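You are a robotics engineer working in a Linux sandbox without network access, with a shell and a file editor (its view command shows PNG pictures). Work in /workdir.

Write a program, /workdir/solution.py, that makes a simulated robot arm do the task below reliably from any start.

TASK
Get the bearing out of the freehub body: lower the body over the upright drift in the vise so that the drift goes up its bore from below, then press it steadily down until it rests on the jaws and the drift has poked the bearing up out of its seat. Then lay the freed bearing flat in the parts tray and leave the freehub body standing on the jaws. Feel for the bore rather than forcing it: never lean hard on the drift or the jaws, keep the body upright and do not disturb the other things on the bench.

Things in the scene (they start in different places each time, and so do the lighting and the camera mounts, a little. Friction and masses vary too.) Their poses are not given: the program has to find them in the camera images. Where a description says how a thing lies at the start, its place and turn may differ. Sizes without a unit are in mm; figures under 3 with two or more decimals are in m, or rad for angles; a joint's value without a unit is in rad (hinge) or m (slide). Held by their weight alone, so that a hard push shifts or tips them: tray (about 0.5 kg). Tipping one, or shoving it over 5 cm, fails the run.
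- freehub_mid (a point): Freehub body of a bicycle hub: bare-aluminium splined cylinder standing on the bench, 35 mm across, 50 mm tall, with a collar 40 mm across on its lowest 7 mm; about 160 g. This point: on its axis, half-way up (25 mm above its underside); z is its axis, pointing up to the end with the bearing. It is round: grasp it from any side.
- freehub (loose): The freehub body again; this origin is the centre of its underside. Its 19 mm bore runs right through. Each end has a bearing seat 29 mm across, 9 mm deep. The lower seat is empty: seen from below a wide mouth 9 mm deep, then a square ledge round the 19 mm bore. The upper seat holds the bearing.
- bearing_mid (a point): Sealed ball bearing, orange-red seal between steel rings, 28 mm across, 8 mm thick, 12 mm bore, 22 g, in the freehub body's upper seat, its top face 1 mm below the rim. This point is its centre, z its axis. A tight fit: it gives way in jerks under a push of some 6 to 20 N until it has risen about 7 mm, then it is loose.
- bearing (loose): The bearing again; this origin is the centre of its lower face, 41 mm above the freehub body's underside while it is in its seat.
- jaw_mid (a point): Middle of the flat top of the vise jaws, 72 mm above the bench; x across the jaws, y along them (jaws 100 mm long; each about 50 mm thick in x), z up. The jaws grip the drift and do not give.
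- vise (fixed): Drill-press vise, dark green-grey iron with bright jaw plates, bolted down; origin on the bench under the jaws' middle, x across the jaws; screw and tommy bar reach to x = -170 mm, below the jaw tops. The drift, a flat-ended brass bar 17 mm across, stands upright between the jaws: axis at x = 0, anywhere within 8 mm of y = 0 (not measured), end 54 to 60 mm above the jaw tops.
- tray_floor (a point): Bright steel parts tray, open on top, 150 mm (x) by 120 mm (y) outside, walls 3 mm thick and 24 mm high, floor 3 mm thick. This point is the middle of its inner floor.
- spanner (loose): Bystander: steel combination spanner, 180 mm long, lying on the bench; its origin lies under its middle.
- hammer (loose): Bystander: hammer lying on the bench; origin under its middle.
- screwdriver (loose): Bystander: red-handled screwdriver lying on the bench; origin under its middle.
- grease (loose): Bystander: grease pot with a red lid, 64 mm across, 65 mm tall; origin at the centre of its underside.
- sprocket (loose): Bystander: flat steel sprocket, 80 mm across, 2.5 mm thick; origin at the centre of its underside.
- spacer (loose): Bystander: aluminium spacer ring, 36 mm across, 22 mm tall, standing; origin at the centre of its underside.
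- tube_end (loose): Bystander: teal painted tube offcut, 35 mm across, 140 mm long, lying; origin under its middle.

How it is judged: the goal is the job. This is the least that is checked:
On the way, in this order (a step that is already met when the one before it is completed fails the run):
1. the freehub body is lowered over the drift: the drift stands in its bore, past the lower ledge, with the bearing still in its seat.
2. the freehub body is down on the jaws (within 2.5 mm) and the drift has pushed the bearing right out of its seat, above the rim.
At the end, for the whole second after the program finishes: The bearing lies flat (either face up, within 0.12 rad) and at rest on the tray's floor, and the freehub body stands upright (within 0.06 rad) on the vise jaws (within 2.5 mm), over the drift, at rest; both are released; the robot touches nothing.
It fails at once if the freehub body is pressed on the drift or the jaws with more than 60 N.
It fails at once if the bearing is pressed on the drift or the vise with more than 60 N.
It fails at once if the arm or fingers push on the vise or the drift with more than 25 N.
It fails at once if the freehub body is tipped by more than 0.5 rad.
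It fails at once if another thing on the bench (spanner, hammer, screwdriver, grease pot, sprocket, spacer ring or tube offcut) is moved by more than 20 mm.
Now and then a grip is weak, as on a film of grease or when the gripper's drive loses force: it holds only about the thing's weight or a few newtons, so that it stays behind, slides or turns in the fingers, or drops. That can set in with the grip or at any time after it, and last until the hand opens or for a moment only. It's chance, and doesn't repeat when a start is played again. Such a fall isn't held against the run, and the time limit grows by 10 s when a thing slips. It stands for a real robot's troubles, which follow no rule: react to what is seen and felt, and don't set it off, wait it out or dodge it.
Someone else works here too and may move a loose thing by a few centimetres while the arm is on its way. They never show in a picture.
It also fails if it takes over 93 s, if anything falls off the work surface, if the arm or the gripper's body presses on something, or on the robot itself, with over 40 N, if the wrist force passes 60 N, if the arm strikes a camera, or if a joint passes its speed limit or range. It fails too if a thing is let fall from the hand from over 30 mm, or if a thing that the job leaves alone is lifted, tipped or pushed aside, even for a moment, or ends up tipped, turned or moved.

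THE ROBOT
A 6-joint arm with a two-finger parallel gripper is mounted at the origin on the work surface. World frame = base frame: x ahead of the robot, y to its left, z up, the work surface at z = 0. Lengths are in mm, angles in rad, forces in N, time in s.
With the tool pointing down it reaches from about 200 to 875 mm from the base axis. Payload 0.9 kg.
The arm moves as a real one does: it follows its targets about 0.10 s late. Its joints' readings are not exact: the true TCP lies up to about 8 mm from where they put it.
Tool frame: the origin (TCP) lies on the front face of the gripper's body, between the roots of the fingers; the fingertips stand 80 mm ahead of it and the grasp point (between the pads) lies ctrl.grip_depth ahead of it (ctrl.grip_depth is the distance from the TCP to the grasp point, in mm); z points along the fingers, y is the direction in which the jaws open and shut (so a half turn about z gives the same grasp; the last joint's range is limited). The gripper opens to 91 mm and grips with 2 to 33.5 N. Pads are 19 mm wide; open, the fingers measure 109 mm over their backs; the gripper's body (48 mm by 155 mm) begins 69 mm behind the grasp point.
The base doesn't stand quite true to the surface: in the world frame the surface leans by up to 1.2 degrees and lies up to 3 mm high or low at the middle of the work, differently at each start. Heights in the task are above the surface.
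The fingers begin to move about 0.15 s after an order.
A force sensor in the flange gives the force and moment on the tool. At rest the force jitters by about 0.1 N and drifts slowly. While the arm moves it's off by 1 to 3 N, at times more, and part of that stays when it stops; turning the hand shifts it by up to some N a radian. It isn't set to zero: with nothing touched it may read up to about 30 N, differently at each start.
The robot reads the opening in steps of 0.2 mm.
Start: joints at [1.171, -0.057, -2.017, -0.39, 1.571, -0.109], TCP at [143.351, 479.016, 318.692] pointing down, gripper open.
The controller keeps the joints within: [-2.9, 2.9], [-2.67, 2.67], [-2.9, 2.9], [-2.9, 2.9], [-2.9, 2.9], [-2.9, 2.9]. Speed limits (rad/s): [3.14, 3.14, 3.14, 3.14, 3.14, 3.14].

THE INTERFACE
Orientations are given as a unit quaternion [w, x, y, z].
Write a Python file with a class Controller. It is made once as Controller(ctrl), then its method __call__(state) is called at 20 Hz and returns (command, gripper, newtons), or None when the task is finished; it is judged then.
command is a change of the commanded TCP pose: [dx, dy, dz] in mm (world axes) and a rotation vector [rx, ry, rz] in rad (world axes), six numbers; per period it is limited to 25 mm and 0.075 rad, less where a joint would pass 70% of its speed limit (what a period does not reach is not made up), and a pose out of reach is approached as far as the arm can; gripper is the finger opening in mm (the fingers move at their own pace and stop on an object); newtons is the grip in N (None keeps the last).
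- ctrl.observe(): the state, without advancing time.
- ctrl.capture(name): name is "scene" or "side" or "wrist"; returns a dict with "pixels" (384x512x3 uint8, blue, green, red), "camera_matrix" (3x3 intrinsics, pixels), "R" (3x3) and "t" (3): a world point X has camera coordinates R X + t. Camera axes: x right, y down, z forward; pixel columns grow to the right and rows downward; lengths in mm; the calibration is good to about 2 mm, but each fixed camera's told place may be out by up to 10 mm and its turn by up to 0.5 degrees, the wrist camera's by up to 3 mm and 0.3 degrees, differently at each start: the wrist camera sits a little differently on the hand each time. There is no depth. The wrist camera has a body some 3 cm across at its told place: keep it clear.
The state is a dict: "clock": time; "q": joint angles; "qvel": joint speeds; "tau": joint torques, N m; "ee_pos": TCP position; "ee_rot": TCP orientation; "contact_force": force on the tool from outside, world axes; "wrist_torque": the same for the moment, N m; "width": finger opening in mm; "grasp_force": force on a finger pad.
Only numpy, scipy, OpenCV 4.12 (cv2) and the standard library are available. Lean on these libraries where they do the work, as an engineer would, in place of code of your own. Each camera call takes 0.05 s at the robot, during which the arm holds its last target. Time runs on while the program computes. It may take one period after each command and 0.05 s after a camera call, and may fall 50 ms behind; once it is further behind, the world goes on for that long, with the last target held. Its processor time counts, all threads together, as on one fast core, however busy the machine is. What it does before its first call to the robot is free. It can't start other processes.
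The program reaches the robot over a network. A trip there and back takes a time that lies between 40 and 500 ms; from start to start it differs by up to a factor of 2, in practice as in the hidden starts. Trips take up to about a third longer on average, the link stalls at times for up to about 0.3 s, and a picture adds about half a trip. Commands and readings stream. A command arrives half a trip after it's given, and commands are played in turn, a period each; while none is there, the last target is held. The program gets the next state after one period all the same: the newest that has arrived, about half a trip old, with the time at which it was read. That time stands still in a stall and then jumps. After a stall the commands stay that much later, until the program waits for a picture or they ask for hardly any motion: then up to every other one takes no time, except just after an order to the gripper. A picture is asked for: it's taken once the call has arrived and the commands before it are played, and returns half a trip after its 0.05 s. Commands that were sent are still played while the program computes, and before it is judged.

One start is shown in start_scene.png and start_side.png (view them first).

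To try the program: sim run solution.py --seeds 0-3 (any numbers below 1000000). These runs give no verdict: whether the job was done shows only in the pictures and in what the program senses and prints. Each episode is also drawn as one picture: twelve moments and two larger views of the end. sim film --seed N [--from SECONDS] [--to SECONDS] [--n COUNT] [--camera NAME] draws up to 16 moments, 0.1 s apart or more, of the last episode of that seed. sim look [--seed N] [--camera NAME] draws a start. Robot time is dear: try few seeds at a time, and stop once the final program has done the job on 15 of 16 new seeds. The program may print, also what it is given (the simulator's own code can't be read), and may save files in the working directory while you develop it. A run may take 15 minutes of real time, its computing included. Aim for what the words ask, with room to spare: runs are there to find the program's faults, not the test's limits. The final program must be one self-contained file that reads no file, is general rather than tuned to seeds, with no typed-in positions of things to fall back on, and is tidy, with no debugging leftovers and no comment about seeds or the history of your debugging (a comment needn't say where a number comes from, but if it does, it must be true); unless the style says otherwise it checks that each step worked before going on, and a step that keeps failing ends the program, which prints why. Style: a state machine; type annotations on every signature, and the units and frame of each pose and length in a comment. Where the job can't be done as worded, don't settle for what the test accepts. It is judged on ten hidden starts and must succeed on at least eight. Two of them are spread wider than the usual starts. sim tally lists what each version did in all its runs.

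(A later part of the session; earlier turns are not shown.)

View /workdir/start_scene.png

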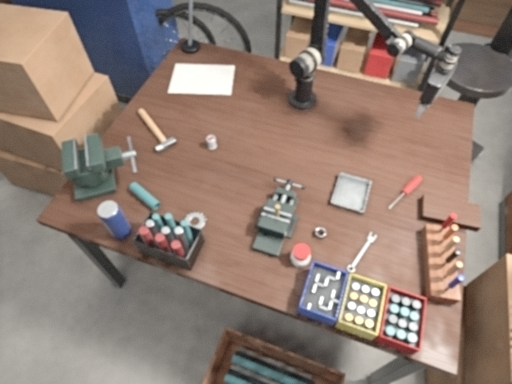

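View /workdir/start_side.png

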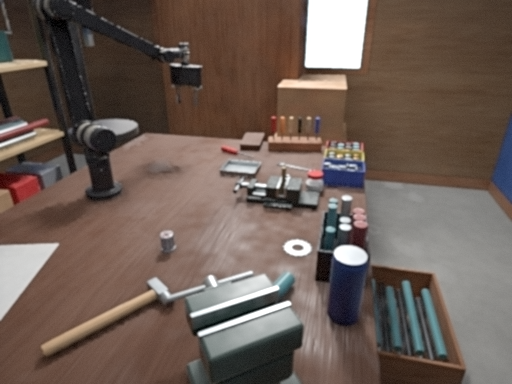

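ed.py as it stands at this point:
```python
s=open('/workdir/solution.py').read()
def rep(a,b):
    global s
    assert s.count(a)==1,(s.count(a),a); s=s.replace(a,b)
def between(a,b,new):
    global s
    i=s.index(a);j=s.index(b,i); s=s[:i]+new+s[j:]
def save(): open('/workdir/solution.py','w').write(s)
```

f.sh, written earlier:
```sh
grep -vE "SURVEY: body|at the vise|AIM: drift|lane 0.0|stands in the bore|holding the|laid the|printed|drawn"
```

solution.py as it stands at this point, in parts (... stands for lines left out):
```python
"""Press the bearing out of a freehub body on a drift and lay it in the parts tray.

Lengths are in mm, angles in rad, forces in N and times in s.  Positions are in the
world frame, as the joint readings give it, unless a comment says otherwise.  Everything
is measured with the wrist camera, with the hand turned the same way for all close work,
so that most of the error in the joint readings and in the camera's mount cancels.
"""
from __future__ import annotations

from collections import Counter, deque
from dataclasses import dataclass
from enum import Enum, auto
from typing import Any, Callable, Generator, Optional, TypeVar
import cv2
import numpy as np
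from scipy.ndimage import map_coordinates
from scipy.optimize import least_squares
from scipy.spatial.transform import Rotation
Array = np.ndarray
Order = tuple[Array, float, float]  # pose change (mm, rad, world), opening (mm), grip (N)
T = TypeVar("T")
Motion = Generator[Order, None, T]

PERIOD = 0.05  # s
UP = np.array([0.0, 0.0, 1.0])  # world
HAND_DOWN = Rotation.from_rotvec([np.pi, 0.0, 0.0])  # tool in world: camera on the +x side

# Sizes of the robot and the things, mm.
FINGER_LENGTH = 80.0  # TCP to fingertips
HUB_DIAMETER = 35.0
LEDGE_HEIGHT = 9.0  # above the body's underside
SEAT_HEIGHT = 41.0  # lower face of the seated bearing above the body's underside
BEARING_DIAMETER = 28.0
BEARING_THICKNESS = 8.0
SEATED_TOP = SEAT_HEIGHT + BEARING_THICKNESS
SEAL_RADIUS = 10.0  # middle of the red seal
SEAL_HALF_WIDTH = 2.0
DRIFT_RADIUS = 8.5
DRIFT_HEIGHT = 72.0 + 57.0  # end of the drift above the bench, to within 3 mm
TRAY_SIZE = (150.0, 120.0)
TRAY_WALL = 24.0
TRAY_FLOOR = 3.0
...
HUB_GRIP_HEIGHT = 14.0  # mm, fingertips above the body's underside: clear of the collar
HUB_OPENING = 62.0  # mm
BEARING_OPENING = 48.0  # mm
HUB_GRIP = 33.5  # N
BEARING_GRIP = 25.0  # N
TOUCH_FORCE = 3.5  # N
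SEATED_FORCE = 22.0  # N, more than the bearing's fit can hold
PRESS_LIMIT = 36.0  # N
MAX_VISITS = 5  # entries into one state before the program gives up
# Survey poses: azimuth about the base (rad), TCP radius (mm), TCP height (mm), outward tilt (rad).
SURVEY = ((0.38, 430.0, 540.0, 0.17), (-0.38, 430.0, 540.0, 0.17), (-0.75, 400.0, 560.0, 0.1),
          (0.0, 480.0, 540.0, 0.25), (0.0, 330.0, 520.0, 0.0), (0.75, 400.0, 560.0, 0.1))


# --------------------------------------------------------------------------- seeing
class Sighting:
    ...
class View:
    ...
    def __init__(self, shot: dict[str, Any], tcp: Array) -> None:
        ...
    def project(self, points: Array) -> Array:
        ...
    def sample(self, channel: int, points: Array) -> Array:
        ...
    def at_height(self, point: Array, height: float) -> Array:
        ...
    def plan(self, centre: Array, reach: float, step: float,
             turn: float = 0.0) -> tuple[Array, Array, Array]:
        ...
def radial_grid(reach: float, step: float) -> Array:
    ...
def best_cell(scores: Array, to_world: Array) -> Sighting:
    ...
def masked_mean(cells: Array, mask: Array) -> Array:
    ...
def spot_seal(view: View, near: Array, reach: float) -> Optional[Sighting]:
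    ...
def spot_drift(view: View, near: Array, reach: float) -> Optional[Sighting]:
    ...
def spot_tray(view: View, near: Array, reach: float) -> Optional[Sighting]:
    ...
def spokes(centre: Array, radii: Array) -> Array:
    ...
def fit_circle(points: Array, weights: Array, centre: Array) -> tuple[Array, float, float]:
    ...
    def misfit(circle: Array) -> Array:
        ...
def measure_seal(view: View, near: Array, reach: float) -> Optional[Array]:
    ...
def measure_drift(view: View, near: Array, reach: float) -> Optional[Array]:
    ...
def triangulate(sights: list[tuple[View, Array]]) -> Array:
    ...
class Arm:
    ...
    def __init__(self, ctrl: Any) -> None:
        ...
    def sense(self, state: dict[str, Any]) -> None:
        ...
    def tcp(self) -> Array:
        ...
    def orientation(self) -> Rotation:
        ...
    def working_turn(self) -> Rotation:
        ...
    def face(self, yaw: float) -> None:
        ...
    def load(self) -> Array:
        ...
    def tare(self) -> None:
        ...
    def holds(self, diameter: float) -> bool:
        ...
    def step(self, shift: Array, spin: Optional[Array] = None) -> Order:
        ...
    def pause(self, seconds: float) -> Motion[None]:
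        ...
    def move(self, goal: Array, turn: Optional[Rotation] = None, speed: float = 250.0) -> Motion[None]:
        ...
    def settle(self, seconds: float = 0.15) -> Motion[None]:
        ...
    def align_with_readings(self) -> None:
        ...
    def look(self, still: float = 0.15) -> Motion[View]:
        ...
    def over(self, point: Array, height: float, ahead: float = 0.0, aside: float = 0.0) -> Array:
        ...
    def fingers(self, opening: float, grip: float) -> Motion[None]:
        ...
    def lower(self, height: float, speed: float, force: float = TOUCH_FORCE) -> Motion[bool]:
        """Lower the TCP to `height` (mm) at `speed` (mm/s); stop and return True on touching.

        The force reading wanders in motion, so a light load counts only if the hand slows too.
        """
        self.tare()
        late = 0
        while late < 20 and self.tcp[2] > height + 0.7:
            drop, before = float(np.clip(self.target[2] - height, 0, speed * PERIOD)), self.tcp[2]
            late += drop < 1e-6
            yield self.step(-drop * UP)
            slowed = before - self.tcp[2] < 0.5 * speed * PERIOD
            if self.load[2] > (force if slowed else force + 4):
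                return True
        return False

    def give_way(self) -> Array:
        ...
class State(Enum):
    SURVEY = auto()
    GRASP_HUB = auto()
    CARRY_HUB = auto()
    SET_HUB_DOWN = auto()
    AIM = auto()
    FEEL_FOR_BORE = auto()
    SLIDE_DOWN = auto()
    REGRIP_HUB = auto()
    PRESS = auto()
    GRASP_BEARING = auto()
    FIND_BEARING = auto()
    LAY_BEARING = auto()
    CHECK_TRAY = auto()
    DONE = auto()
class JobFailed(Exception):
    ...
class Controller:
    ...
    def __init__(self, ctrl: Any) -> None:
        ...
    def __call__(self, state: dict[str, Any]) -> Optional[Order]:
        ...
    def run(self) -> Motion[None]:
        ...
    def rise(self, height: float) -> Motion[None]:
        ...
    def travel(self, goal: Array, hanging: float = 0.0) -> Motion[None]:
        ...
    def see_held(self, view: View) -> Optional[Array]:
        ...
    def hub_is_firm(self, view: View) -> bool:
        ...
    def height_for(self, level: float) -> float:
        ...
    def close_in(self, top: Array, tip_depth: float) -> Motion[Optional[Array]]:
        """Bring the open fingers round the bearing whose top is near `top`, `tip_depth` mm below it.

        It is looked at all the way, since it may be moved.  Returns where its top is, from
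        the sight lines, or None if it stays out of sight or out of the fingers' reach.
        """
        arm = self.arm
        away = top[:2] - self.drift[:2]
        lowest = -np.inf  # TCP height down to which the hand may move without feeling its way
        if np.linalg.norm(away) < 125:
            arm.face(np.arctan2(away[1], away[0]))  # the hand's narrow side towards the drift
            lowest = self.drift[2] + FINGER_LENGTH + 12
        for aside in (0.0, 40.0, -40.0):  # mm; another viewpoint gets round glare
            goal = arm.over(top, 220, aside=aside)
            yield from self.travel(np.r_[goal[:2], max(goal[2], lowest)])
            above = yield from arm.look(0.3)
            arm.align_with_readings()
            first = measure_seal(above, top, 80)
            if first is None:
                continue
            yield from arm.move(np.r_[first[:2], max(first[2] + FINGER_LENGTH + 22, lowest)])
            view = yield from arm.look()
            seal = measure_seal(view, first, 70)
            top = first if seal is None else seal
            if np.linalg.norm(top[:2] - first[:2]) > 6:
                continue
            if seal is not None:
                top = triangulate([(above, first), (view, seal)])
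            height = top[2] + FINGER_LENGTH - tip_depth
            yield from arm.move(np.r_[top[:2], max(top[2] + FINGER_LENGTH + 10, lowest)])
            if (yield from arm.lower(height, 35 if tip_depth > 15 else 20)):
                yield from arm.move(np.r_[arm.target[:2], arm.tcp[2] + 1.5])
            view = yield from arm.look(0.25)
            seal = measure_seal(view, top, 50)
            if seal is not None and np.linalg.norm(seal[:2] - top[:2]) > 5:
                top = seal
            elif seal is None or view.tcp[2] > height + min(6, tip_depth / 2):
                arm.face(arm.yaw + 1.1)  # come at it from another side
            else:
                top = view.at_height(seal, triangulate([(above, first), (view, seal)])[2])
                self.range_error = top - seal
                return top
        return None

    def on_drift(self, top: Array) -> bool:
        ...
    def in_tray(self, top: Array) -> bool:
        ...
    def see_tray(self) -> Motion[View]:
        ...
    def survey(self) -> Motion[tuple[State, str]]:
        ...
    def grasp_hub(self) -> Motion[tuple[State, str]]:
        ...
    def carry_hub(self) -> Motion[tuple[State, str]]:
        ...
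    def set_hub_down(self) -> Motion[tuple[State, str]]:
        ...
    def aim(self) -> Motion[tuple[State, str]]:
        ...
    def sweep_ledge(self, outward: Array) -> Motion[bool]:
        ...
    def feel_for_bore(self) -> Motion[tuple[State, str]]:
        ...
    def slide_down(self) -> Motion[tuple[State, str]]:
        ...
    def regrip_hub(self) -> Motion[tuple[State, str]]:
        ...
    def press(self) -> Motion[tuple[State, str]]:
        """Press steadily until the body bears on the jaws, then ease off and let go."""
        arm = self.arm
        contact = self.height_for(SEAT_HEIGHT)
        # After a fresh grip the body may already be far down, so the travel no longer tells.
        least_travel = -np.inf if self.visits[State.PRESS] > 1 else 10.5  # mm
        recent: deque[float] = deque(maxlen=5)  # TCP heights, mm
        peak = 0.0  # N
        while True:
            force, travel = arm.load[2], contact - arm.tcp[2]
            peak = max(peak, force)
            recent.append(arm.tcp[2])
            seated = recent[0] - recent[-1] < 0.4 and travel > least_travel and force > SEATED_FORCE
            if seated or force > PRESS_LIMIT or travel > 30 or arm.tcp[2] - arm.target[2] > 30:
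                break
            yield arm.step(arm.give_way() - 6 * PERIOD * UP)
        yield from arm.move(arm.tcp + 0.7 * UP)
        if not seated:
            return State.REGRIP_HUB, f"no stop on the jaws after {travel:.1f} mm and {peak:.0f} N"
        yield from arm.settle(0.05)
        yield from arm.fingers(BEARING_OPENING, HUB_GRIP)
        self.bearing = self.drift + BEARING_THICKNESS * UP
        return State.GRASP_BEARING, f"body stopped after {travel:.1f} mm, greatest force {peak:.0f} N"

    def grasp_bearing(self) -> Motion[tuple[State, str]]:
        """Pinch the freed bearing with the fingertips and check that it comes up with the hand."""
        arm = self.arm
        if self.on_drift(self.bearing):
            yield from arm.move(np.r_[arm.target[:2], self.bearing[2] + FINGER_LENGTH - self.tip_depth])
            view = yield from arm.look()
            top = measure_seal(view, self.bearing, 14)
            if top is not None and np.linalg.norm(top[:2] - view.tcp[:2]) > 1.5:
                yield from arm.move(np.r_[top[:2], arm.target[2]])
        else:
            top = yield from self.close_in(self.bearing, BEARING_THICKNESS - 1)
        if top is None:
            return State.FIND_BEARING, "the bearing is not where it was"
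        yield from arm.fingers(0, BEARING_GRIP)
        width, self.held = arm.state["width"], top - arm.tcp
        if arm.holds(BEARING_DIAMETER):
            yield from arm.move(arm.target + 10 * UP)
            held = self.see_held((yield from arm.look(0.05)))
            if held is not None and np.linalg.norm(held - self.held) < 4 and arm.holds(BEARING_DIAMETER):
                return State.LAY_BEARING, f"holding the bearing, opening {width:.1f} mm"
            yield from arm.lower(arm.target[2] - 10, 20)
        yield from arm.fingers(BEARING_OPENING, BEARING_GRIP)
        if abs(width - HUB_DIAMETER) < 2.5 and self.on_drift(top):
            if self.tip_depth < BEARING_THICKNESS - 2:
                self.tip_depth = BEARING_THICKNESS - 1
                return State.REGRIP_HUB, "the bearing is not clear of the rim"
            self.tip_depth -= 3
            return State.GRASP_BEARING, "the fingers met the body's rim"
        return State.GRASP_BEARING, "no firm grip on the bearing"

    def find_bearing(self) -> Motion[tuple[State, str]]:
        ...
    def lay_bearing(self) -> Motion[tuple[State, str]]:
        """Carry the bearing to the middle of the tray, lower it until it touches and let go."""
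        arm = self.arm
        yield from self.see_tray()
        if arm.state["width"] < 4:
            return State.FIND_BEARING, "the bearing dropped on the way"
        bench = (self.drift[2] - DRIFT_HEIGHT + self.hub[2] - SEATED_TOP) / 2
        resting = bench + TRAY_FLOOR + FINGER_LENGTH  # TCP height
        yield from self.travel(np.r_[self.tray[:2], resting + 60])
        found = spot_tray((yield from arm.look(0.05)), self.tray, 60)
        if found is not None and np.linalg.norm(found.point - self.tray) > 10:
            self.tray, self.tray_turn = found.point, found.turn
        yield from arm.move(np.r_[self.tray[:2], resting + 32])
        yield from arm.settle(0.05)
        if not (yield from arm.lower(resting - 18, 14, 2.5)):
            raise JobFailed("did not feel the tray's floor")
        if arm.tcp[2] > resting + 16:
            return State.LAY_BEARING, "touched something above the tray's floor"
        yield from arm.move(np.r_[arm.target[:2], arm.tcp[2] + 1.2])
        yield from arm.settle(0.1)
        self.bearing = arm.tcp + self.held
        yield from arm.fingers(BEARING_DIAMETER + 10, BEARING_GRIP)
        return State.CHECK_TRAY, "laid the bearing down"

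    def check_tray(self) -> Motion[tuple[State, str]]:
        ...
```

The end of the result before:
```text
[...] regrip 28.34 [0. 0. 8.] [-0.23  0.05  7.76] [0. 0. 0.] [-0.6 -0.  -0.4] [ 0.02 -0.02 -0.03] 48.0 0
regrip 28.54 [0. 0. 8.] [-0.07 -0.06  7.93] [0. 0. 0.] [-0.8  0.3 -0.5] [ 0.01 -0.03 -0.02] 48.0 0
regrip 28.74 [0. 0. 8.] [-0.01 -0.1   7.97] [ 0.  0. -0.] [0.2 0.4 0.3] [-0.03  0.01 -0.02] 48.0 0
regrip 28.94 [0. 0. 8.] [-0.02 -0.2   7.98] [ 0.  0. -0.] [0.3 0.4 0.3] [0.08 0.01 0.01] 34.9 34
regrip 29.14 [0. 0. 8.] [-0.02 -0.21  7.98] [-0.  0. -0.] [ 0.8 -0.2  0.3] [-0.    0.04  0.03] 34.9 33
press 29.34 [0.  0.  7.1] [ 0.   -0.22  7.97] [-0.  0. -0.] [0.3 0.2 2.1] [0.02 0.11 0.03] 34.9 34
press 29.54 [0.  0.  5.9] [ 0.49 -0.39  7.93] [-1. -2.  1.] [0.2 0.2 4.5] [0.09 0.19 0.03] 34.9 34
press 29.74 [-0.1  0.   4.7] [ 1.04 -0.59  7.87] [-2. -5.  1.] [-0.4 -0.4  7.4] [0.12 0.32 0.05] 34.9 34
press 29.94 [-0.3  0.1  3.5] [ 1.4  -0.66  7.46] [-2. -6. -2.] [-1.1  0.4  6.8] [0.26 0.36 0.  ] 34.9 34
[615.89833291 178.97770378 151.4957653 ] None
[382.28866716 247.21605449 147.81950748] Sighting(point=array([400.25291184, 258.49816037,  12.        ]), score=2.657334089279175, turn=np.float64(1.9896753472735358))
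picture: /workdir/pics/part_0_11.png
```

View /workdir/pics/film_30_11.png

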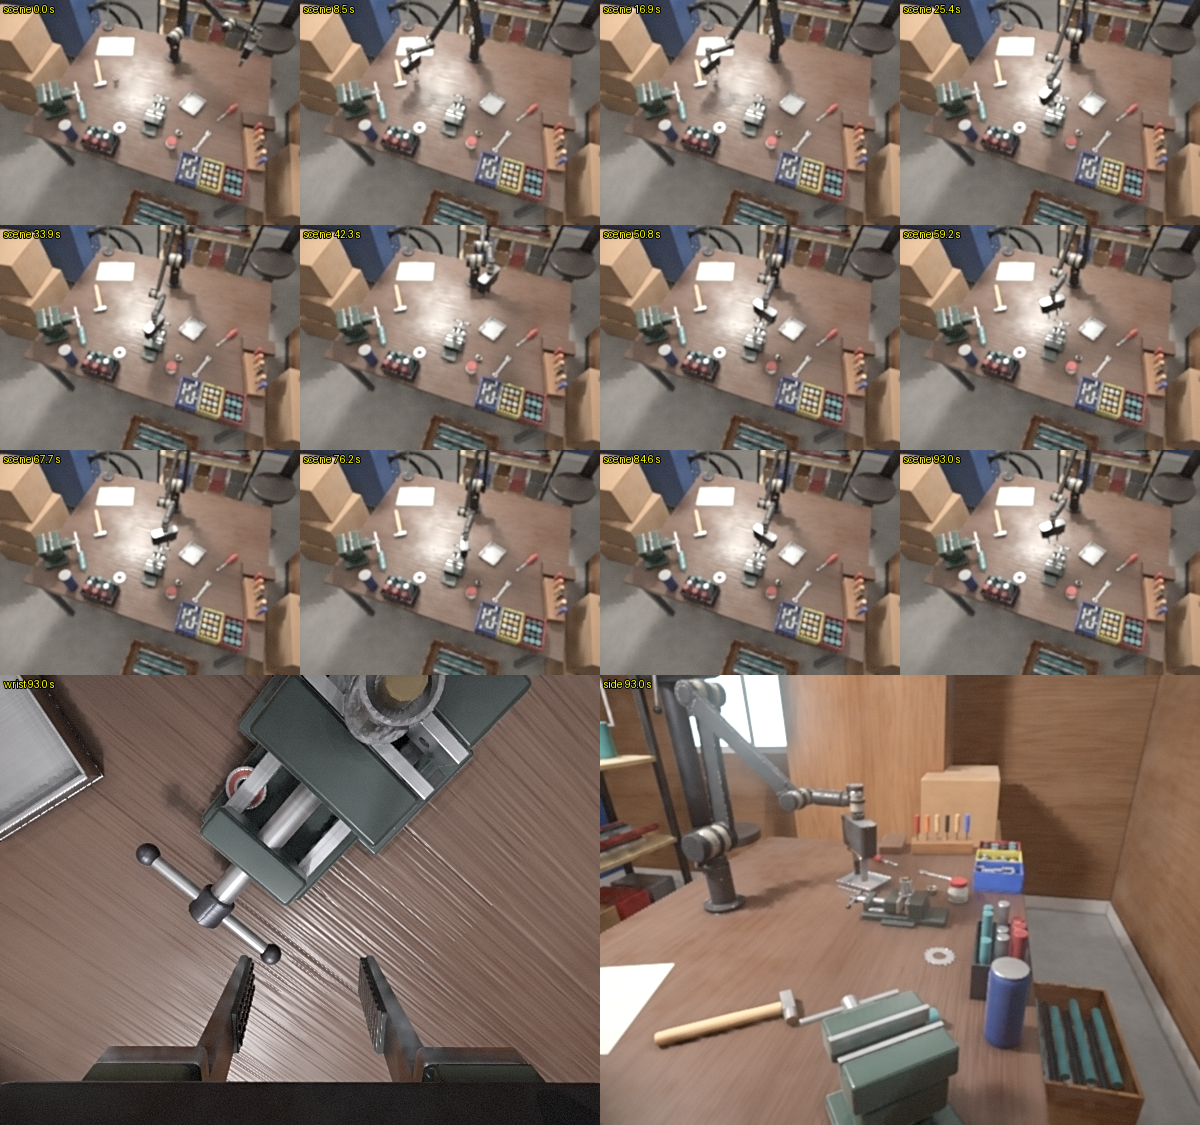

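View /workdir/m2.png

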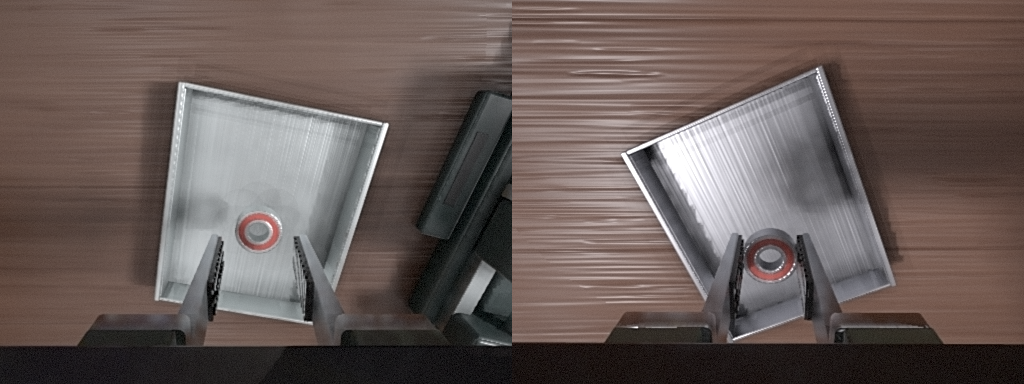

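```bash
cd /workdir; python3 - <<'E'
import pickle,numpy as np
np.set_printoptions(precision=1,suppress=True,linewidth=200)
rec,log=pickle.load(open('data/r44319.pk','rb'))
L=[l for l in log if l[2]['clock']>46]
F=np.array([l[2]['contact_force'] for l in L]);F-=np.median(F,0);n=np.linalg.norm(F,axis=1)
for i in np.where(n>7)[0][::2]: print(L[i][0],round(L[i][2]['clock'],2),L[i][1],L[i][2]['ee_pos'],F[i])
E
```

```text
grasp_bearing 54.83 [514.6  64.6 135.2] [514.8  64.5 138.7] [-5.7 -0.2  8.1]
grasp_bearing 54.92 [514.6  64.6 135. ] [514.8  64.9 138.3] [-14.9  -0.8  20.8]
grasp_bearing 55.02 [514.6  64.6 139.1] [514.7  65.1 138.2] [-18.2  -0.8  25. ]
grasp_bearing 55.12 [514.6  64.6 140. ] [514.5  64.8 138.7] [-3.9  0.1  6.4]
grasp_bearing 65.15 [516.9  61.8 126.2] [517.1  62.  130.5] [-9.1 -2.1 12.4]
grasp_bearing 65.25 [516.9  61.8 129.1] [517.1  62.2 129.9] [-15.8  -3.   20.4]
grasp_bearing 65.35 [516.9  61.8 132. ] [517.   62.2 130. ] [-9.6 -2.4 13.7]
grasp_bearing 76.17 [514.8  67.7 149.9] [515.1  67.8 152.5] [-8.   0.2 12. ]
grasp_bearing 76.28 [514.8  67.7 153.5] [515.1  67.9 152.3] [-11.6  -0.2  16.4]
grasp_bearing 88.88 [514.6  64.6 135.2] [514.8  64.6 138.7] [-5.3 -0.6  7.2]
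grasp_bearing 88.98 [514.6  64.6 135. ] [514.7  65.  138.3] [-14.8  -0.8  21.1]
grasp_bearing 89.08 [514.6  64.6 139.1] [514.7  65.1 138.2] [-18.2  -0.9  25.3]
grasp_bearing 89.18 [514.6  64.6 140. ] [514.4  64.9 138.7] [-3.2  0.4  7.1]
```

```bash
cd /workdir; python3 - <<'E'
from ed import *
rep('''            if self.load[2] > (force if slowed else force + 4):
''','''            if self.load[2] > (force if slowed else force + 4):
                yield self.step((self.tcp[2] - self.target[2]) * UP)  # take back the command's lead
''')
rep('''        lowest = -np.inf  # TCP height down to which the hand may move without feeling its way
        if np.linalg.norm(away) < 125:
''','''        lowest, speed = -np.inf, 28  # TCP height (mm) below which the hand feels its way; mm/s
        if np.linalg.norm(away) < 125:
''')
rep("lowest = self.drift[2] + FINGER_LENGTH + 12","lowest, speed = self.drift[2] + FINGER_LENGTH + 12, 13")
rep("arm.lower(height, 35 if tip_depth > 15 else 20)","arm.lower(height, speed if tip_depth > BEARING_THICKNESS else 13)")
rep("if self.visits[State.PRESS] > 1 else","if self.visits[State.REGRIP_HUB] else")
between("        yield from self.travel(np.r_[self.tray[:2], resting + 60])","        yield from arm.move(np.r_[self.tray[:2], resting + 32])","        yield from self.travel(np.r_[self.tray[:2], resting + 70])\n")
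rep('''            top = yield from self.close_in(self.bearing, BEARING_THICKNESS - 1)
''','''            top = yield from self.close_in(self.bearing, BEARING_THICKNESS - 1)
            if top is None:
                yield from self.rise(self.drift[2] + FINGER_LENGTH + 20)
                raise JobFailed("cannot get the fingers round the dropped bearing")
''')
rep('''        if self.on_drift(self.bearing):
            yield from arm.move(np.r_[arm.target[:2], self.bearing[2] + FINGER_LENGTH - self.tip_depth])''','''        if self.on_drift(self.bearing):
            height = self.drift[2] + BEARING_THICKNESS + FINGER_LENGTH - self.tip_depth
            yield from arm.move(np.r_[arm.target[:2], height])''')
save()
E
sed -n '/^class State/,$p' solution.py
```

```text
class State(Enum):
    SURVEY = auto()
    GRASP_HUB = auto()
    CARRY_HUB = auto()
    SET_HUB_DOWN = auto()
    AIM = auto()
    FEEL_FOR_BORE = auto()
    SLIDE_DOWN = auto()
    REGRIP_HUB = auto()
    PRESS = auto()
    GRASP_BEARING = auto()
    FIND_BEARING = auto()
    LAY_BEARING = auto()
    CHECK_TRAY = auto()
    DONE = auto()


class JobFailed(Exception):
    """The job cannot be finished; the message says why."""


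class Controller:
    """State machine: each state is a motion that returns the next state and the reason for it."""

    def __init__(self, ctrl: Any) -> None:
        self.arm = Arm(ctrl)
        self.hub = np.zeros(3)  # top of the seated bearing with the body on the bench, mm, world
        self.drift = np.zeros(3)  # centre of the drift's end, mm, world
        self.tray = np.zeros(3)  # middle of the tray at half its height, mm, world
        self.tray_turn = 0.0  # of its long side from world x, rad
        self.bearing = np.zeros(3)  # top of the freed bearing, mm, world
        self.held = np.zeros(3)  # top of the bearing in the hand, from the TCP, mm, world axes
        self.grasped = np.zeros(3)  # the same just after the fingers closed
        self.range_error = np.zeros(3)  # true minus size-judged place of the held seal, mm, world axes
        self.tip_depth = BEARING_THICKNESS + 0.5  # fingertips below the freed bearing's top, mm
        self.visits: Counter[State] = Counter()
        self.orders = self.run()

    def __call__(self, state: dict[str, Any]) -> Optional[Order]:
        self.arm.sense(state)
        return next(self.orders, None)

    def run(self) -> Motion[None]:
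        states: dict[State, Callable[[], Motion[tuple[State, str]]]] = {
            State.SURVEY: self.survey,
            State.GRASP_HUB: self.grasp_hub,
            State.CARRY_HUB: self.carry_hub,
            State.SET_HUB_DOWN: self.set_hub_down,
            State.AIM: self.aim,
            State.FEEL_FOR_BORE: self.feel_for_bore,
            State.SLIDE_DOWN: self.slide_down,
            State.REGRIP_HUB: self.regrip_hub,
            State.PRESS: self.press,
            State.GRASP_BEARING: self.grasp_bearing,
            State.FIND_BEARING: self.find_bearing,
            State.LAY_BEARING: self.lay_bearing,
            State.CHECK_TRAY: self.check_tray,
        }
        state, reason = State.SURVEY, ""
        try:
            while state is not State.DONE:
                self.visits[state] += 1
                if self.visits[state] > MAX_VISITS:
                    raise JobFailed(f"{state.name} keeps failing: {reason}")
                following, reason = yield from states[state]()
                print(f"{self.arm.state['clock']:5.1f} s {state.name}: {reason}")
                state = following
        except JobFailed as failure:
            print(f"Stopped: {failure}")

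    # Shared pieces.

    def rise(self, height: float) -> Motion[None]:
        """Go straight up, without turning, until the TCP is at least at `height` (mm)."""
        if height > self.arm.target[2]:
            yield from self.arm.move(np.r_[self.arm.target[:2], height], self.arm.turn)

    def travel(self, goal: Array, hanging: float = 0.0) -> Motion[None]:
        """Move the TCP to `goal`, passing over the drift with `hanging` mm to spare below the fingertips."""
        arm = self.arm
        clear = self.drift[2] + BEARING_THICKNESS + FINGER_LENGTH + hanging + 15
        if np.linalg.norm(goal[:2] - arm.target[:2]) > 5:
            yield from self.rise(clear)
            yield from arm.move(np.r_[goal[:2], max(goal[2], clear)])
        yield from arm.move(goal)

    def see_held(self, view: View) -> Optional[Array]:
        """Top of the bearing in the hand from the TCP (mm, world axes), if it is still about there."""
        seal = measure_seal(view, view.tcp + self.held, 14)
        return None if seal is None else seal + self.range_error - view.tcp

    def hub_is_firm(self, view: View) -> bool:
        """Whether the body sits in the fingers as it was grasped; notes where it is."""
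        held = self.see_held(view)
        if held is None:
            return False
        self.held = held
        slip = held - self.grasped
        return self.arm.holds(HUB_DIAMETER) and np.linalg.norm(slip[:2]) < 2 and abs(slip[2]) < 3

    def height_for(self, level: float) -> float:
        """TCP height (mm) at which the drift's end is `level` mm above the held body's underside."""
        return float(self.drift[2] + SEATED_TOP - level - self.held[2])

    def close_in(self, top: Array, tip_depth: float) -> Motion[Optional[Array]]:
        """Bring the open fingers round the bearing whose top is near `top`, `tip_depth` mm below it.

        It is looked at all the way, since it may be moved.  Returns where its top is, from
        the sight lines, or None if it stays out of sight or out of the fingers' reach.
        """
        arm = self.arm
        away = top[:2] - self.drift[:2]
        lowest, speed = -np.inf, 28  # TCP height (mm) below which the hand feels its way; mm/s
        if np.linalg.norm(away) < 125:
            arm.face(np.arctan2(away[1], away[0]))  # the hand's narrow side towards the drift
            lowest, speed = self.drift[2] + FINGER_LENGTH + 12, 13
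        for aside in (0.0, 40.0, -40.0):  # mm; another viewpoint gets round glare
            goal = arm.over(top, 220, aside=aside)
            yield from self.travel(np.r_[goal[:2], max(goal[2], lowest)])
            above = yield from arm.look(0.3)
            arm.align_with_readings()
            first = measure_seal(above, top, 80)
            if first is None:
                continue
            yield from arm.move(np.r_[first[:2], max(first[2] + FINGER_LENGTH + 22, lowest)])
            view = yield from arm.look()
            seal = measure_seal(view, first, 70)
            top = first if seal is None else seal
            if np.linalg.norm(top[:2] - first[:2]) > 6:
                continue
            if seal is not None:
                top = triangulate([(above, first), (view, seal)])
            height = top[2] + FINGER_LENGTH - tip_depth
            yield from arm.move(np.r_[top[:2], max(top[2] + FINGER_LENGTH + 10, lowest)])
            if (yield from arm.lower(height, speed if tip_depth > BEARING_THICKNESS else 13)):
                yield from arm.move(np.r_[arm.target[:2], arm.tcp[2] + 1.5])
            view = yield from arm.look(0.25)
            seal = measure_seal(view, top, 50)
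            if seal is not None and np.linalg.norm(seal[:2] - top[:2]) > 5:
                top = seal
            elif seal is None or view.tcp[2] > height + min(6, tip_depth / 2):
                arm.face(arm.yaw + 1.1)  # come at it from another side
            else:
                top = view.at_height(seal, triangulate([(above, first), (view, seal)])[2])
                self.range_error = top - seal
                return top
        return None

    def on_drift(self, top: Array) -> bool:
        """Whether a bearing with its top here (mm, world) lies on the drift's end."""
        return bool(np.linalg.norm(top - BEARING_THICKNESS * UP - self.drift) < 10)

    def in_tray(self, top: Array) -> bool:
        """Whether a bearing with its top here (mm, world) is inside the tray's walls."""
        inside = Rotation.from_rotvec(-self.tray_turn * UP).apply(top - self.tray)
        return bool(np.all(abs(inside[:2]) < np.array(TRAY_SIZE) / 2 - 6))

    def see_tray(self) -> Motion[View]:
        """Look at the tray from above and note where it is now."""
        arm = self.arm
        for reach, aside in ((90, 0), (150, 60), (150, -60)):  # mm
            yield from self.travel(arm.over(self.tray, 250 + reach, 30, aside))
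            view = yield from arm.look(0.05)
            found = spot_tray(view, self.tray, reach)
            if found is not None:
                self.tray, self.tray_turn = found.point, found.turn
                return view
        raise JobFailed("cannot see the tray any more")

    # States.

    def survey(self) -> Motion[tuple[State, str]]:
        """Find the body, the drift and the tray roughly, from high above the bench."""
        arm = self.arm
        things = {"freehub body": (spot_seal, SEATED_TOP), "drift": (spot_drift, DRIFT_HEIGHT),
                  "tray": (spot_tray, TRAY_WALL / 2)}
        best: dict[str, Sighting] = {}
        if self.visits[State.SURVEY] > 1:
            yield from self.rise(300)
        for index, (azimuth, radius, height, tilt) in enumerate(SURVEY):
            heading = Rotation.from_rotvec(azimuth * UP)
            yield from arm.move(heading.apply([radius, 0, height]),
                                heading * Rotation.from_rotvec([0, -tilt, 0]) * HAND_DOWN, 320)
            view = yield from arm.look()
            for name, (spot, level) in things.items():
                found = spot(view, np.r_[view.eye[:2], level], 380)
                if found is not None and (name not in best or found.score > best[name].score):
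                    best[name] = found
            if index > 0 and len(best) == len(things):
                self.hub, self.drift, self.tray = (best[name].point for name in things)
                return State.GRASP_HUB, (f"body at {self.hub[:2].round()}, drift at {self.drift[:2].round()}, "
                                         f"tray at {self.tray[:2].round()}")
        raise JobFailed("cannot see the " + " or the ".join(name for name in things if name not in best))

    def grasp_hub(self) -> Motion[tuple[State, str]]:
        """Grasp the body where it stands on the bench."""
        arm = self.arm
        arm.opening = HUB_OPENING
        top = yield from self.close_in(self.hub, SEATED_TOP - HUB_GRIP_HEIGHT)
        if top is None:
            return State.SURVEY, "lost sight of the body"
        self.hub = top
        yield from arm.fingers(0, HUB_GRIP)
        view = yield from arm.look(0.05)
        self.held = top - view.tcp
        held = self.see_held(view)
        if held is not None and arm.holds(HUB_DIAMETER):
            self.held = self.grasped = held
            return State.CARRY_HUB, f"holding the body, opening {arm.state['width']:.1f} mm"
        yield from arm.fingers(HUB_OPENING, HUB_GRIP)
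        return State.GRASP_HUB, "no firm grip on the body"

    def carry_hub(self) -> Motion[tuple[State, str]]:
        """Lift the body a little to try the grip, then carry it to just short of the drift."""
        arm = self.arm
        yield from arm.move(arm.target + 12 * UP)
        if not self.hub_is_firm((yield from arm.look(0.05))):
            return State.SET_HUB_DOWN, "the body slipped as it was lifted"
        goal = np.r_[arm.over(self.drift, 0)[:2], self.height_for(-30)]
        yield from self.travel(goal, HUB_GRIP_HEIGHT + 7)
        return State.AIM, "at the vise"

    def set_hub_down(self) -> Motion[tuple[State, str]]:
        """Stand a slipping body back where it was taken from, to grasp it afresh."""
        arm = self.arm
        standing = self.hub - self.grasped  # TCP
        if arm.state["width"] > HUB_DIAMETER - 5:
            if arm.target[2] > standing[2] + 45:
                yield from self.travel(standing + 45 * UP, 40)
            yield from arm.lower(standing[2] - 1, 25)
        yield from arm.fingers(HUB_OPENING, HUB_GRIP)
        return State.GRASP_HUB, "let go of the body"

    def aim(self) -> Motion[tuple[State, str]]:
        """Measure the drift's end and the held body in the same pictures and line them up."""
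        arm = self.arm
        sights = []
        aside = (0, 30, -30)[(self.visits[State.AIM] - 1) % 3]  # mm; another viewpoint on each try
        for ahead, gap in ((0, 30), (50, 15)):  # mm: camera past the drift, body above its end
            goal = np.r_[arm.over(self.drift, 0, ahead, aside)[:2], self.height_for(-gap)]
            if np.linalg.norm(goal - arm.target) > 10:
                yield from arm.move(goal)
            view = yield from arm.look(0.35)
            if not self.hub_is_firm(view):
                return State.SET_HUB_DOWN, "the body has slipped in the fingers"
            end = measure_drift(view, self.drift, 35)
            if end is None:
                return State.AIM, "cannot make out the drift's end"
            self.drift = end
            sights.append((view, end))
        self.drift = view.at_height(end, triangulate(sights)[2])
        arm.align_with_readings()
        yield from arm.move(np.r_[(self.drift - self.held)[:2], self.height_for(-8)])
        return State.FEEL_FOR_BORE, f"drift's end at {self.drift.round(1)}"

    def sweep_ledge(self, outward: Array) -> Motion[bool]:
        """Slide the body lightly in and out along `outward` (unit, world); True if it drops."""
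        arm = self.arm
        start, ledge = arm.target.copy(), arm.tcp[2]
        yield arm.step((ledge - 1.6 - start[2]) * UP)
        for sense in (-1, 1):
            while sense * (arm.tcp - start) @ outward < 3.5 and sense * (arm.target - start) @ outward < 7:
                yield arm.step(sense * 4.5 * PERIOD * outward)
                if arm.tcp[2] < ledge - 1.0:
                    yield from arm.move(np.r_[arm.tcp[:2], arm.target[2] - 2])
                    return True
        yield from arm.move(np.r_[arm.target[:2], ledge + 3])
        return False

    def feel_for_bore(self) -> Motion[tuple[State, str]]:
        """Lower the body lightly; if its ledge lands on the drift, sweep lanes until it drops.

        The lanes run towards the base: sideways the arm is too soft to drag the body, so it
        is lifted to change lanes.
        """
        arm = self.arm
        middle = arm.target[:2]  # TCP
        outward = np.r_[middle, 0] / np.linalg.norm(middle)
        for lane in (0.0, 1.5, -1.5, 3.0, -3.0):  # mm
            yield from arm.move(np.r_[middle, arm.target[2]] + lane * np.cross(UP, outward))
            yield from arm.settle(0.5 if lane else 0.2)
            if not (yield from arm.lower(self.height_for(LEDGE_HEIGHT + 7), 8 if lane else 12, 3)):
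                return State.SLIDE_DOWN, f"the drift went straight into the bore in lane {lane} mm"
            if arm.tcp[2] > self.height_for(LEDGE_HEIGHT - 5):
                break
            if (yield from self.sweep_ledge(outward)):
                return State.SLIDE_DOWN, f"felt the bore {(arm.tcp[:2] - middle).round(1)} mm off"
        yield from self.rise(self.height_for(-30))
        return State.AIM, "did not find the bore"

    def slide_down(self) -> Motion[tuple[State, str]]:
        """Slide the body down the drift until the drift's end meets the bearing."""
        arm = self.arm
        contact = self.height_for(SEAT_HEIGHT)
        while arm.load[2] < 5 and arm.target[2] > contact - 1:
            speed = 18 if arm.target[2] > contact + 5 else 8
            yield arm.step(arm.give_way() - speed * PERIOD * UP)
        view = yield from arm.look(0.05)
        seal = measure_seal(view, view.tcp + self.held + 4 * UP, 18)
        if seal is not None and seal[2] - BEARING_THICKNESS - self.drift[2] > 20:
            yield from self.rise(self.height_for(-30))
            return State.AIM, "the body is still on its ledge"
        if not self.hub_is_firm(view):
            return State.REGRIP_HUB, "the body slipped in the fingers on the drift"
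        return State.PRESS, "the drift stands in the bore, up to the bearing"

    def regrip_hub(self) -> Motion[tuple[State, str]]:
        """Take a fresh grip on the body while it hangs on the drift by its bearing."""
        arm = self.arm
        yield from arm.move(arm.tcp)
        yield from arm.fingers(BEARING_OPENING, HUB_GRIP)
        self.held = self.grasped
        yield from arm.move(np.r_[(self.drift - self.held)[:2], self.height_for(SEAT_HEIGHT)])
        yield from arm.settle()
        arm.tare()
        yield from arm.fingers(0, HUB_GRIP)
        if not arm.holds(HUB_DIAMETER):
            return State.REGRIP_HUB, "no firm grip on the body"
        return State.PRESS, "holding the body again"

    def press(self) -> Motion[tuple[State, str]]:
        """Press steadily until the body bears on the jaws, then ease off and let go."""
        arm = self.arm
        contact = self.height_for(SEAT_HEIGHT)
        # After a fresh grip the body may already be far down, so the travel no longer tells.
        least_travel = -np.inf if self.visits[State.REGRIP_HUB] else 10.5  # mm
        recent: deque[float] = deque(maxlen=5)  # TCP heights, mm
        peak = 0.0  # N
        while True:
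            force, travel = arm.load[2], contact - arm.tcp[2]
            peak = max(peak, force)
            recent.append(arm.tcp[2])
            seated = recent[0] - recent[-1] < 0.4 and travel > least_travel and force > SEATED_FORCE
            if seated or force > PRESS_LIMIT or travel > 30 or arm.tcp[2] - arm.target[2] > 30:
                break
            yield arm.step(arm.give_way() - 6 * PERIOD * UP)
        yield from arm.move(arm.tcp + 0.7 * UP)
        if not seated:
            return State.REGRIP_HUB, f"no stop on the jaws after {travel:.1f} mm and {peak:.0f} N"
        yield from arm.settle(0.05)
        yield from arm.fingers(BEARING_OPENING, HUB_GRIP)
        self.bearing = self.drift + BEARING_THICKNESS * UP
        return State.GRASP_BEARING, f"body stopped after {travel:.1f} mm, greatest force {peak:.0f} N"

    def grasp_bearing(self) -> Motion[tuple[State, str]]:
        """Pinch the freed bearing with the fingertips and check that it comes up with the hand."""
        arm = self.arm
        if self.on_drift(self.bearing):
            height = self.drift[2] + BEARING_THICKNESS + FINGER_LENGTH - self.tip_depth
            yield from arm.move(np.r_[arm.target[:2], height])
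            view = yield from arm.look()
            top = measure_seal(view, self.bearing, 14)
            if top is not None and np.linalg.norm(top[:2] - view.tcp[:2]) > 1.5:
                yield from arm.move(np.r_[top[:2], arm.target[2]])
        else:
            top = yield from self.close_in(self.bearing, BEARING_THICKNESS - 1)
            if top is None:
                yield from self.rise(self.drift[2] + FINGER_LENGTH + 20)
                raise JobFailed("cannot get the fingers round the dropped bearing")
        if top is None:
            return State.FIND_BEARING, "the bearing is not where it was"
        yield from arm.fingers(0, BEARING_GRIP)
        width, self.held = arm.state["width"], top - arm.tcp
        if arm.holds(BEARING_DIAMETER):
            yield from arm.move(arm.target + 10 * UP)
            held = self.see_held((yield from arm.look(0.05)))
            if held is not None and np.linalg.norm(held - self.held) < 4 and arm.holds(BEARING_DIAMETER):
                return State.LAY_BEARING, f"holding the bearing, opening {width:.1f} mm"
            yield from arm.lower(arm.target[2] - 10, 20)
        yield from arm.fingers(BEARING_OPENING, BEARING_GRIP)
        if abs(width - HUB_DIAMETER) < 2.5 and self.on_drift(top):
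            if self.tip_depth < BEARING_THICKNESS - 2:
                self.tip_depth = BEARING_THICKNESS - 1
                return State.REGRIP_HUB, "the bearing is not clear of the rim"
            self.tip_depth -= 3
            return State.GRASP_BEARING, "the fingers met the body's rim"
        return State.GRASP_BEARING, "no firm grip on the bearing"

    def find_bearing(self) -> Motion[tuple[State, str]]:
        """Look for a dropped bearing: below the hand first, then about the vise and the tray."""
        arm = self.arm
        arm.opening = BEARING_OPENING
        bench = self.drift[2] - DRIFT_HEIGHT
        for place in (arm.tcp, self.drift, self.tray, (self.drift + self.tray) / 2 - [130, 0, 0]):
            yield from self.travel(arm.over(np.r_[place[:2], bench], 440, 40))
            view = yield from arm.look()
            spots = [spot_seal(view, np.r_[place[:2], bench + level], 300) for level in (10, 80, 135)]
            found = max((spot for spot in spots if spot), key=lambda spot: spot.score, default=None)
            if found is None:
                continue
            yield from self.travel(arm.over(np.r_[found.point[:2], bench], 320))
            view = yield from arm.look()
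            tops = [measure_seal(view, found.point + level * UP, 70) for level in (0, -40, 40)]
            top = next((top for top in tops if top is not None), None)
            if top is None:
                continue
            self.bearing = top
            if self.in_tray(top):
                return State.CHECK_TRAY, "the bearing fell into the tray"
            if self.on_drift(top):
                yield from self.travel(top + (FINGER_LENGTH + 20) * UP)
            return State.GRASP_BEARING, f"the bearing lies at {top.round()}"
        raise JobFailed("cannot find the bearing lying flat anywhere")

    def lay_bearing(self) -> Motion[tuple[State, str]]:
        """Carry the bearing to the middle of the tray, lower it until it touches and let go."""
        arm = self.arm
        yield from self.see_tray()
        if arm.state["width"] < 4:
            return State.FIND_BEARING, "the bearing dropped on the way"
        bench = (self.drift[2] - DRIFT_HEIGHT + self.hub[2] - SEATED_TOP) / 2
        resting = bench + TRAY_FLOOR + FINGER_LENGTH  # TCP height
        yield from self.travel(np.r_[self.tray[:2], resting + 70])
        yield from arm.move(np.r_[self.tray[:2], resting + 32])
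        yield from arm.settle(0.05)
        if not (yield from arm.lower(resting - 18, 14, 2.5)):
            raise JobFailed("did not feel the tray's floor")
        if arm.tcp[2] > resting + 16:
            return State.LAY_BEARING, "touched something above the tray's floor"
        yield from arm.move(np.r_[arm.target[:2], arm.tcp[2] + 1.2])
        yield from arm.settle(0.1)
        self.bearing = arm.tcp + self.held
        yield from arm.fingers(BEARING_DIAMETER + 10, BEARING_GRIP)
        return State.CHECK_TRAY, "laid the bearing down"

    def check_tray(self) -> Motion[tuple[State, str]]:
        """Withdraw and see that the bearing lies flat in the tray."""
        view = yield from self.see_tray()
        top = measure_seal(view, np.r_[self.tray[:2], self.bearing[2]], 80)
        if top is None or not self.in_tray(top):
            return State.FIND_BEARING, "the bearing is not seen flat in the tray"
        return State.DONE, f"the bearing lies flat, {np.linalg.norm(top[:2] - self.tray[:2]):.0f} mm from the middle"
```

```bash
cd /workdir; python3 - <<'E'
from ed import *
rep('''        arm.opening = HUB_OPENING
        top =''','''        arm.opening = HUB_OPENING
        if self.visits[State.GRASP_HUB] > 2:
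            arm.face(arm.yaw + OTHER_SIDE)
        top =''')
rep("arm.face(arm.yaw + 1.1)  # come at it from another side","arm.face(arm.yaw + OTHER_SIDE)")
rep("MAX_VISITS = 5 ","OTHER_SIDE = 1.1  # rad about world z by which the hand turns after a failed approach\nMAX_VISITS = 5 ")
rep('''            top = measure_seal(view, self.bearing, 14)
''','''            top, self.range_error = measure_seal(view, self.bearing, 14), np.zeros(3)
''')
rep('''            if held is not None and np.linalg.norm(held - self.held) < 4 and arm.holds(BEARING_DIAMETER):
''','''            slid = held is not None and np.linalg.norm(held - self.held) > 4
            if arm.holds(BEARING_DIAMETER) and not slid:
''')
rep("arm.lower(arm.target[2] - 10, 20)","arm.lower(arm.target[2] - 10, 13)")
rep("arm.lower(standing[2] - 1, 25)","arm.lower(standing[2] - 1, 20)")
rep('''        yield from self.see_tray()
        if arm.state["width"] < 4:''','''        last_seen = self.tray
        yield from self.see_tray()
        confirmed = self.visits[State.LAY_BEARING] > 1 and np.linalg.norm(self.tray - last_seen) < 10
        if arm.state["width"] < 4:''')
rep("resting - 18, 14","resting - 25, 14")
rep("if arm.tcp[2] > resting + 16:","if arm.tcp[2] > resting + 15 and not confirmed:")
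rep("touched something above the tray's floor","touched down too high: the tray may have been moved")
rep("  # TCP\n        if arm.state","  # TCP, mm, world\n        if arm.state")
rep("middle = arm.target[:2]  # TCP","middle = arm.target[:2]  # TCP, mm, world")
rep("FINGER_LENGTH  # TCP height\n","FINGER_LENGTH  # TCP height, mm\n")
rep('''        contact = self.height_for(SEAT_HEIGHT)
        while''','''        contact = self.height_for(SEAT_HEIGHT)  # TCP height, mm
        while''')
rep('''        contact = self.height_for(SEAT_HEIGHT)
        #''','''        contact = self.height_for(SEAT_HEIGHT)  # TCP height, mm
        #''')
rep("+ hanging + 15\n","+ hanging + 15  # TCP height, mm\n")
rep('''        bench = self.drift[2] - DRIFT_HEIGHT
''','''        bench = self.drift[2] - DRIFT_HEIGHT  # its height, mm
''')
rep("SEATED_TOP) / 2\n","SEATED_TOP) / 2  # its height, mm\n")
rep("HUB_DIAMETER = 35.0","HUB_DIAMETER = 35.0")
rep('''so that most of the error in the joint readings and in the camera's mount cancels.''','''so that most of the error in the joint readings and in the camera's mount cancels.
"Hub" and "body" both mean the freehub body.''')
rep("is measured with the wrist camera, with the hand turned the same way for all close work,","is measured with the wrist camera, and the hand keeps its turn from the grasp to the press,")
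save()
E
cp solution.py v1.py; sim run solution.py --seeds 100-107 | tee o3.txt | sh f.sh
```

```text
seed 100: ran (57.88 s, 0.36 s of it while the program computed)
  peaks (forces smoothed over 0.04 s; joint_speed as a share of its limit): {'wrist_N': 22.47, 'joint_speed': 0.32}
     28.0 s PRESS: body stopped after 17.4 mm, greatest force 22 N
     31.7 s GRASP_BEARING: no firm grip on the bearing
     34.5 s GRASP_BEARING: no firm grip on the bearing
     35.3 s GRASP_BEARING: the bearing is not where it was
     39.2 s FIND_BEARING: the bearing lies at [ 496. -213.   11.]
     56.5 s CHECK_TRAY: the bearing lies flat, 1 mm from the middle
seed 101: ran (41.65 s, 0.31 s of it while the program computed)
  peaks (forces smoothed over 0.04 s; joint_speed as a share of its limit): {'wrist_N': 21.61, 'joint_speed': 0.33}
     28.3 s PRESS: body stopped after 17.1 mm, greatest force 22 N
     40.3 s CHECK_TRAY: the bearing lies flat, 2 mm from the middle
seed 102: ran (40.22 s, 0.31 s of it while the program computed)
  peaks (forces smoothed over 0.04 s; joint_speed as a share of its limit): {'wrist_N': 21.01, 'joint_speed': 0.32}; upsets: ['tray was moved 26 mm at 31.7 s']
     27.9 s PRESS: body stopped after 17.9 mm, greatest force 22 N
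     38.9 s CHECK_TRAY: the bearing lies flat, 2 mm from the middle
seed 103: ran (41.78 s, 0.32 s of it while the program computed)
  peaks (forces smoothed over 0.04 s; joint_speed as a share of its limit): {'wrist_N': 22.42, 'joint_speed': 0.32}; upsets: ['tray was moved 18 mm at 32.1 s']
     28.9 s PRESS: body stopped after 13.9 mm, greatest force 22 N
     40.5 s CHECK_TRAY: the bearing lies flat, 2 mm from the middle
seed 104: ran (44.11 s, 0.28 s of it while the program computed)
  peaks (forces smoothed over 0.04 s; joint_speed as a share of its limit): {'wrist_N': 20.24, 'joint_speed': 0.32}
     30.4 s PRESS: body stopped after 18.8 mm, greatest force 22 N
     42.8 s CHECK_TRAY: the bearing lies flat, 2 mm from the middle
seed 105: ran (40.17 s, 0.29 s of it while the program computed)
  peaks (forces smoothed over 0.04 s; joint_speed as a share of its limit): {'wrist_N': 20.96, 'joint_speed': 0.32}; upsets: ['tray was moved 29 mm at 30.9 s']
     27.6 s PRESS: body stopped after 16.0 mm, greatest force 22 N
     38.8 s CHECK_TRAY: the bearing lies flat, 1 mm from the middle
seed 106: ran (67.95 s, 0.3 s of it while the program computed)
  peaks (forces smoothed over 0.04 s; joint_speed as a share of its limit): {'wrist_N': 20.27, 'joint_speed': 0.41}
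     13.2 s CARRY_HUB: the body slipped as it was lifted
     14.1 s SET_HUB_DOWN: let go of the body
     26.0 s AIM: the body has slipped in the fingers
     31.2 s SET_HUB_DOWN: let go of the body
     55.0 s PRESS: body stopped after 18.5 mm, greatest force 22 N
     66.6 s CHECK_TRAY: the bearing lies flat, 1 mm from the middle
seed 107: ran (39.96 s, 0.3 s of it while the program computed)
  peaks (forces smoothed over 0.04 s; joint_speed as a share of its limit): {'wrist_N': 20.92, 'joint_speed': 0.32}
     27.2 s PRESS: body stopped after 14.3 mm, greatest force 22 N
     38.6 s CHECK_TRAY: the bearing lies flat, 1 mm from the middle
8 run
```

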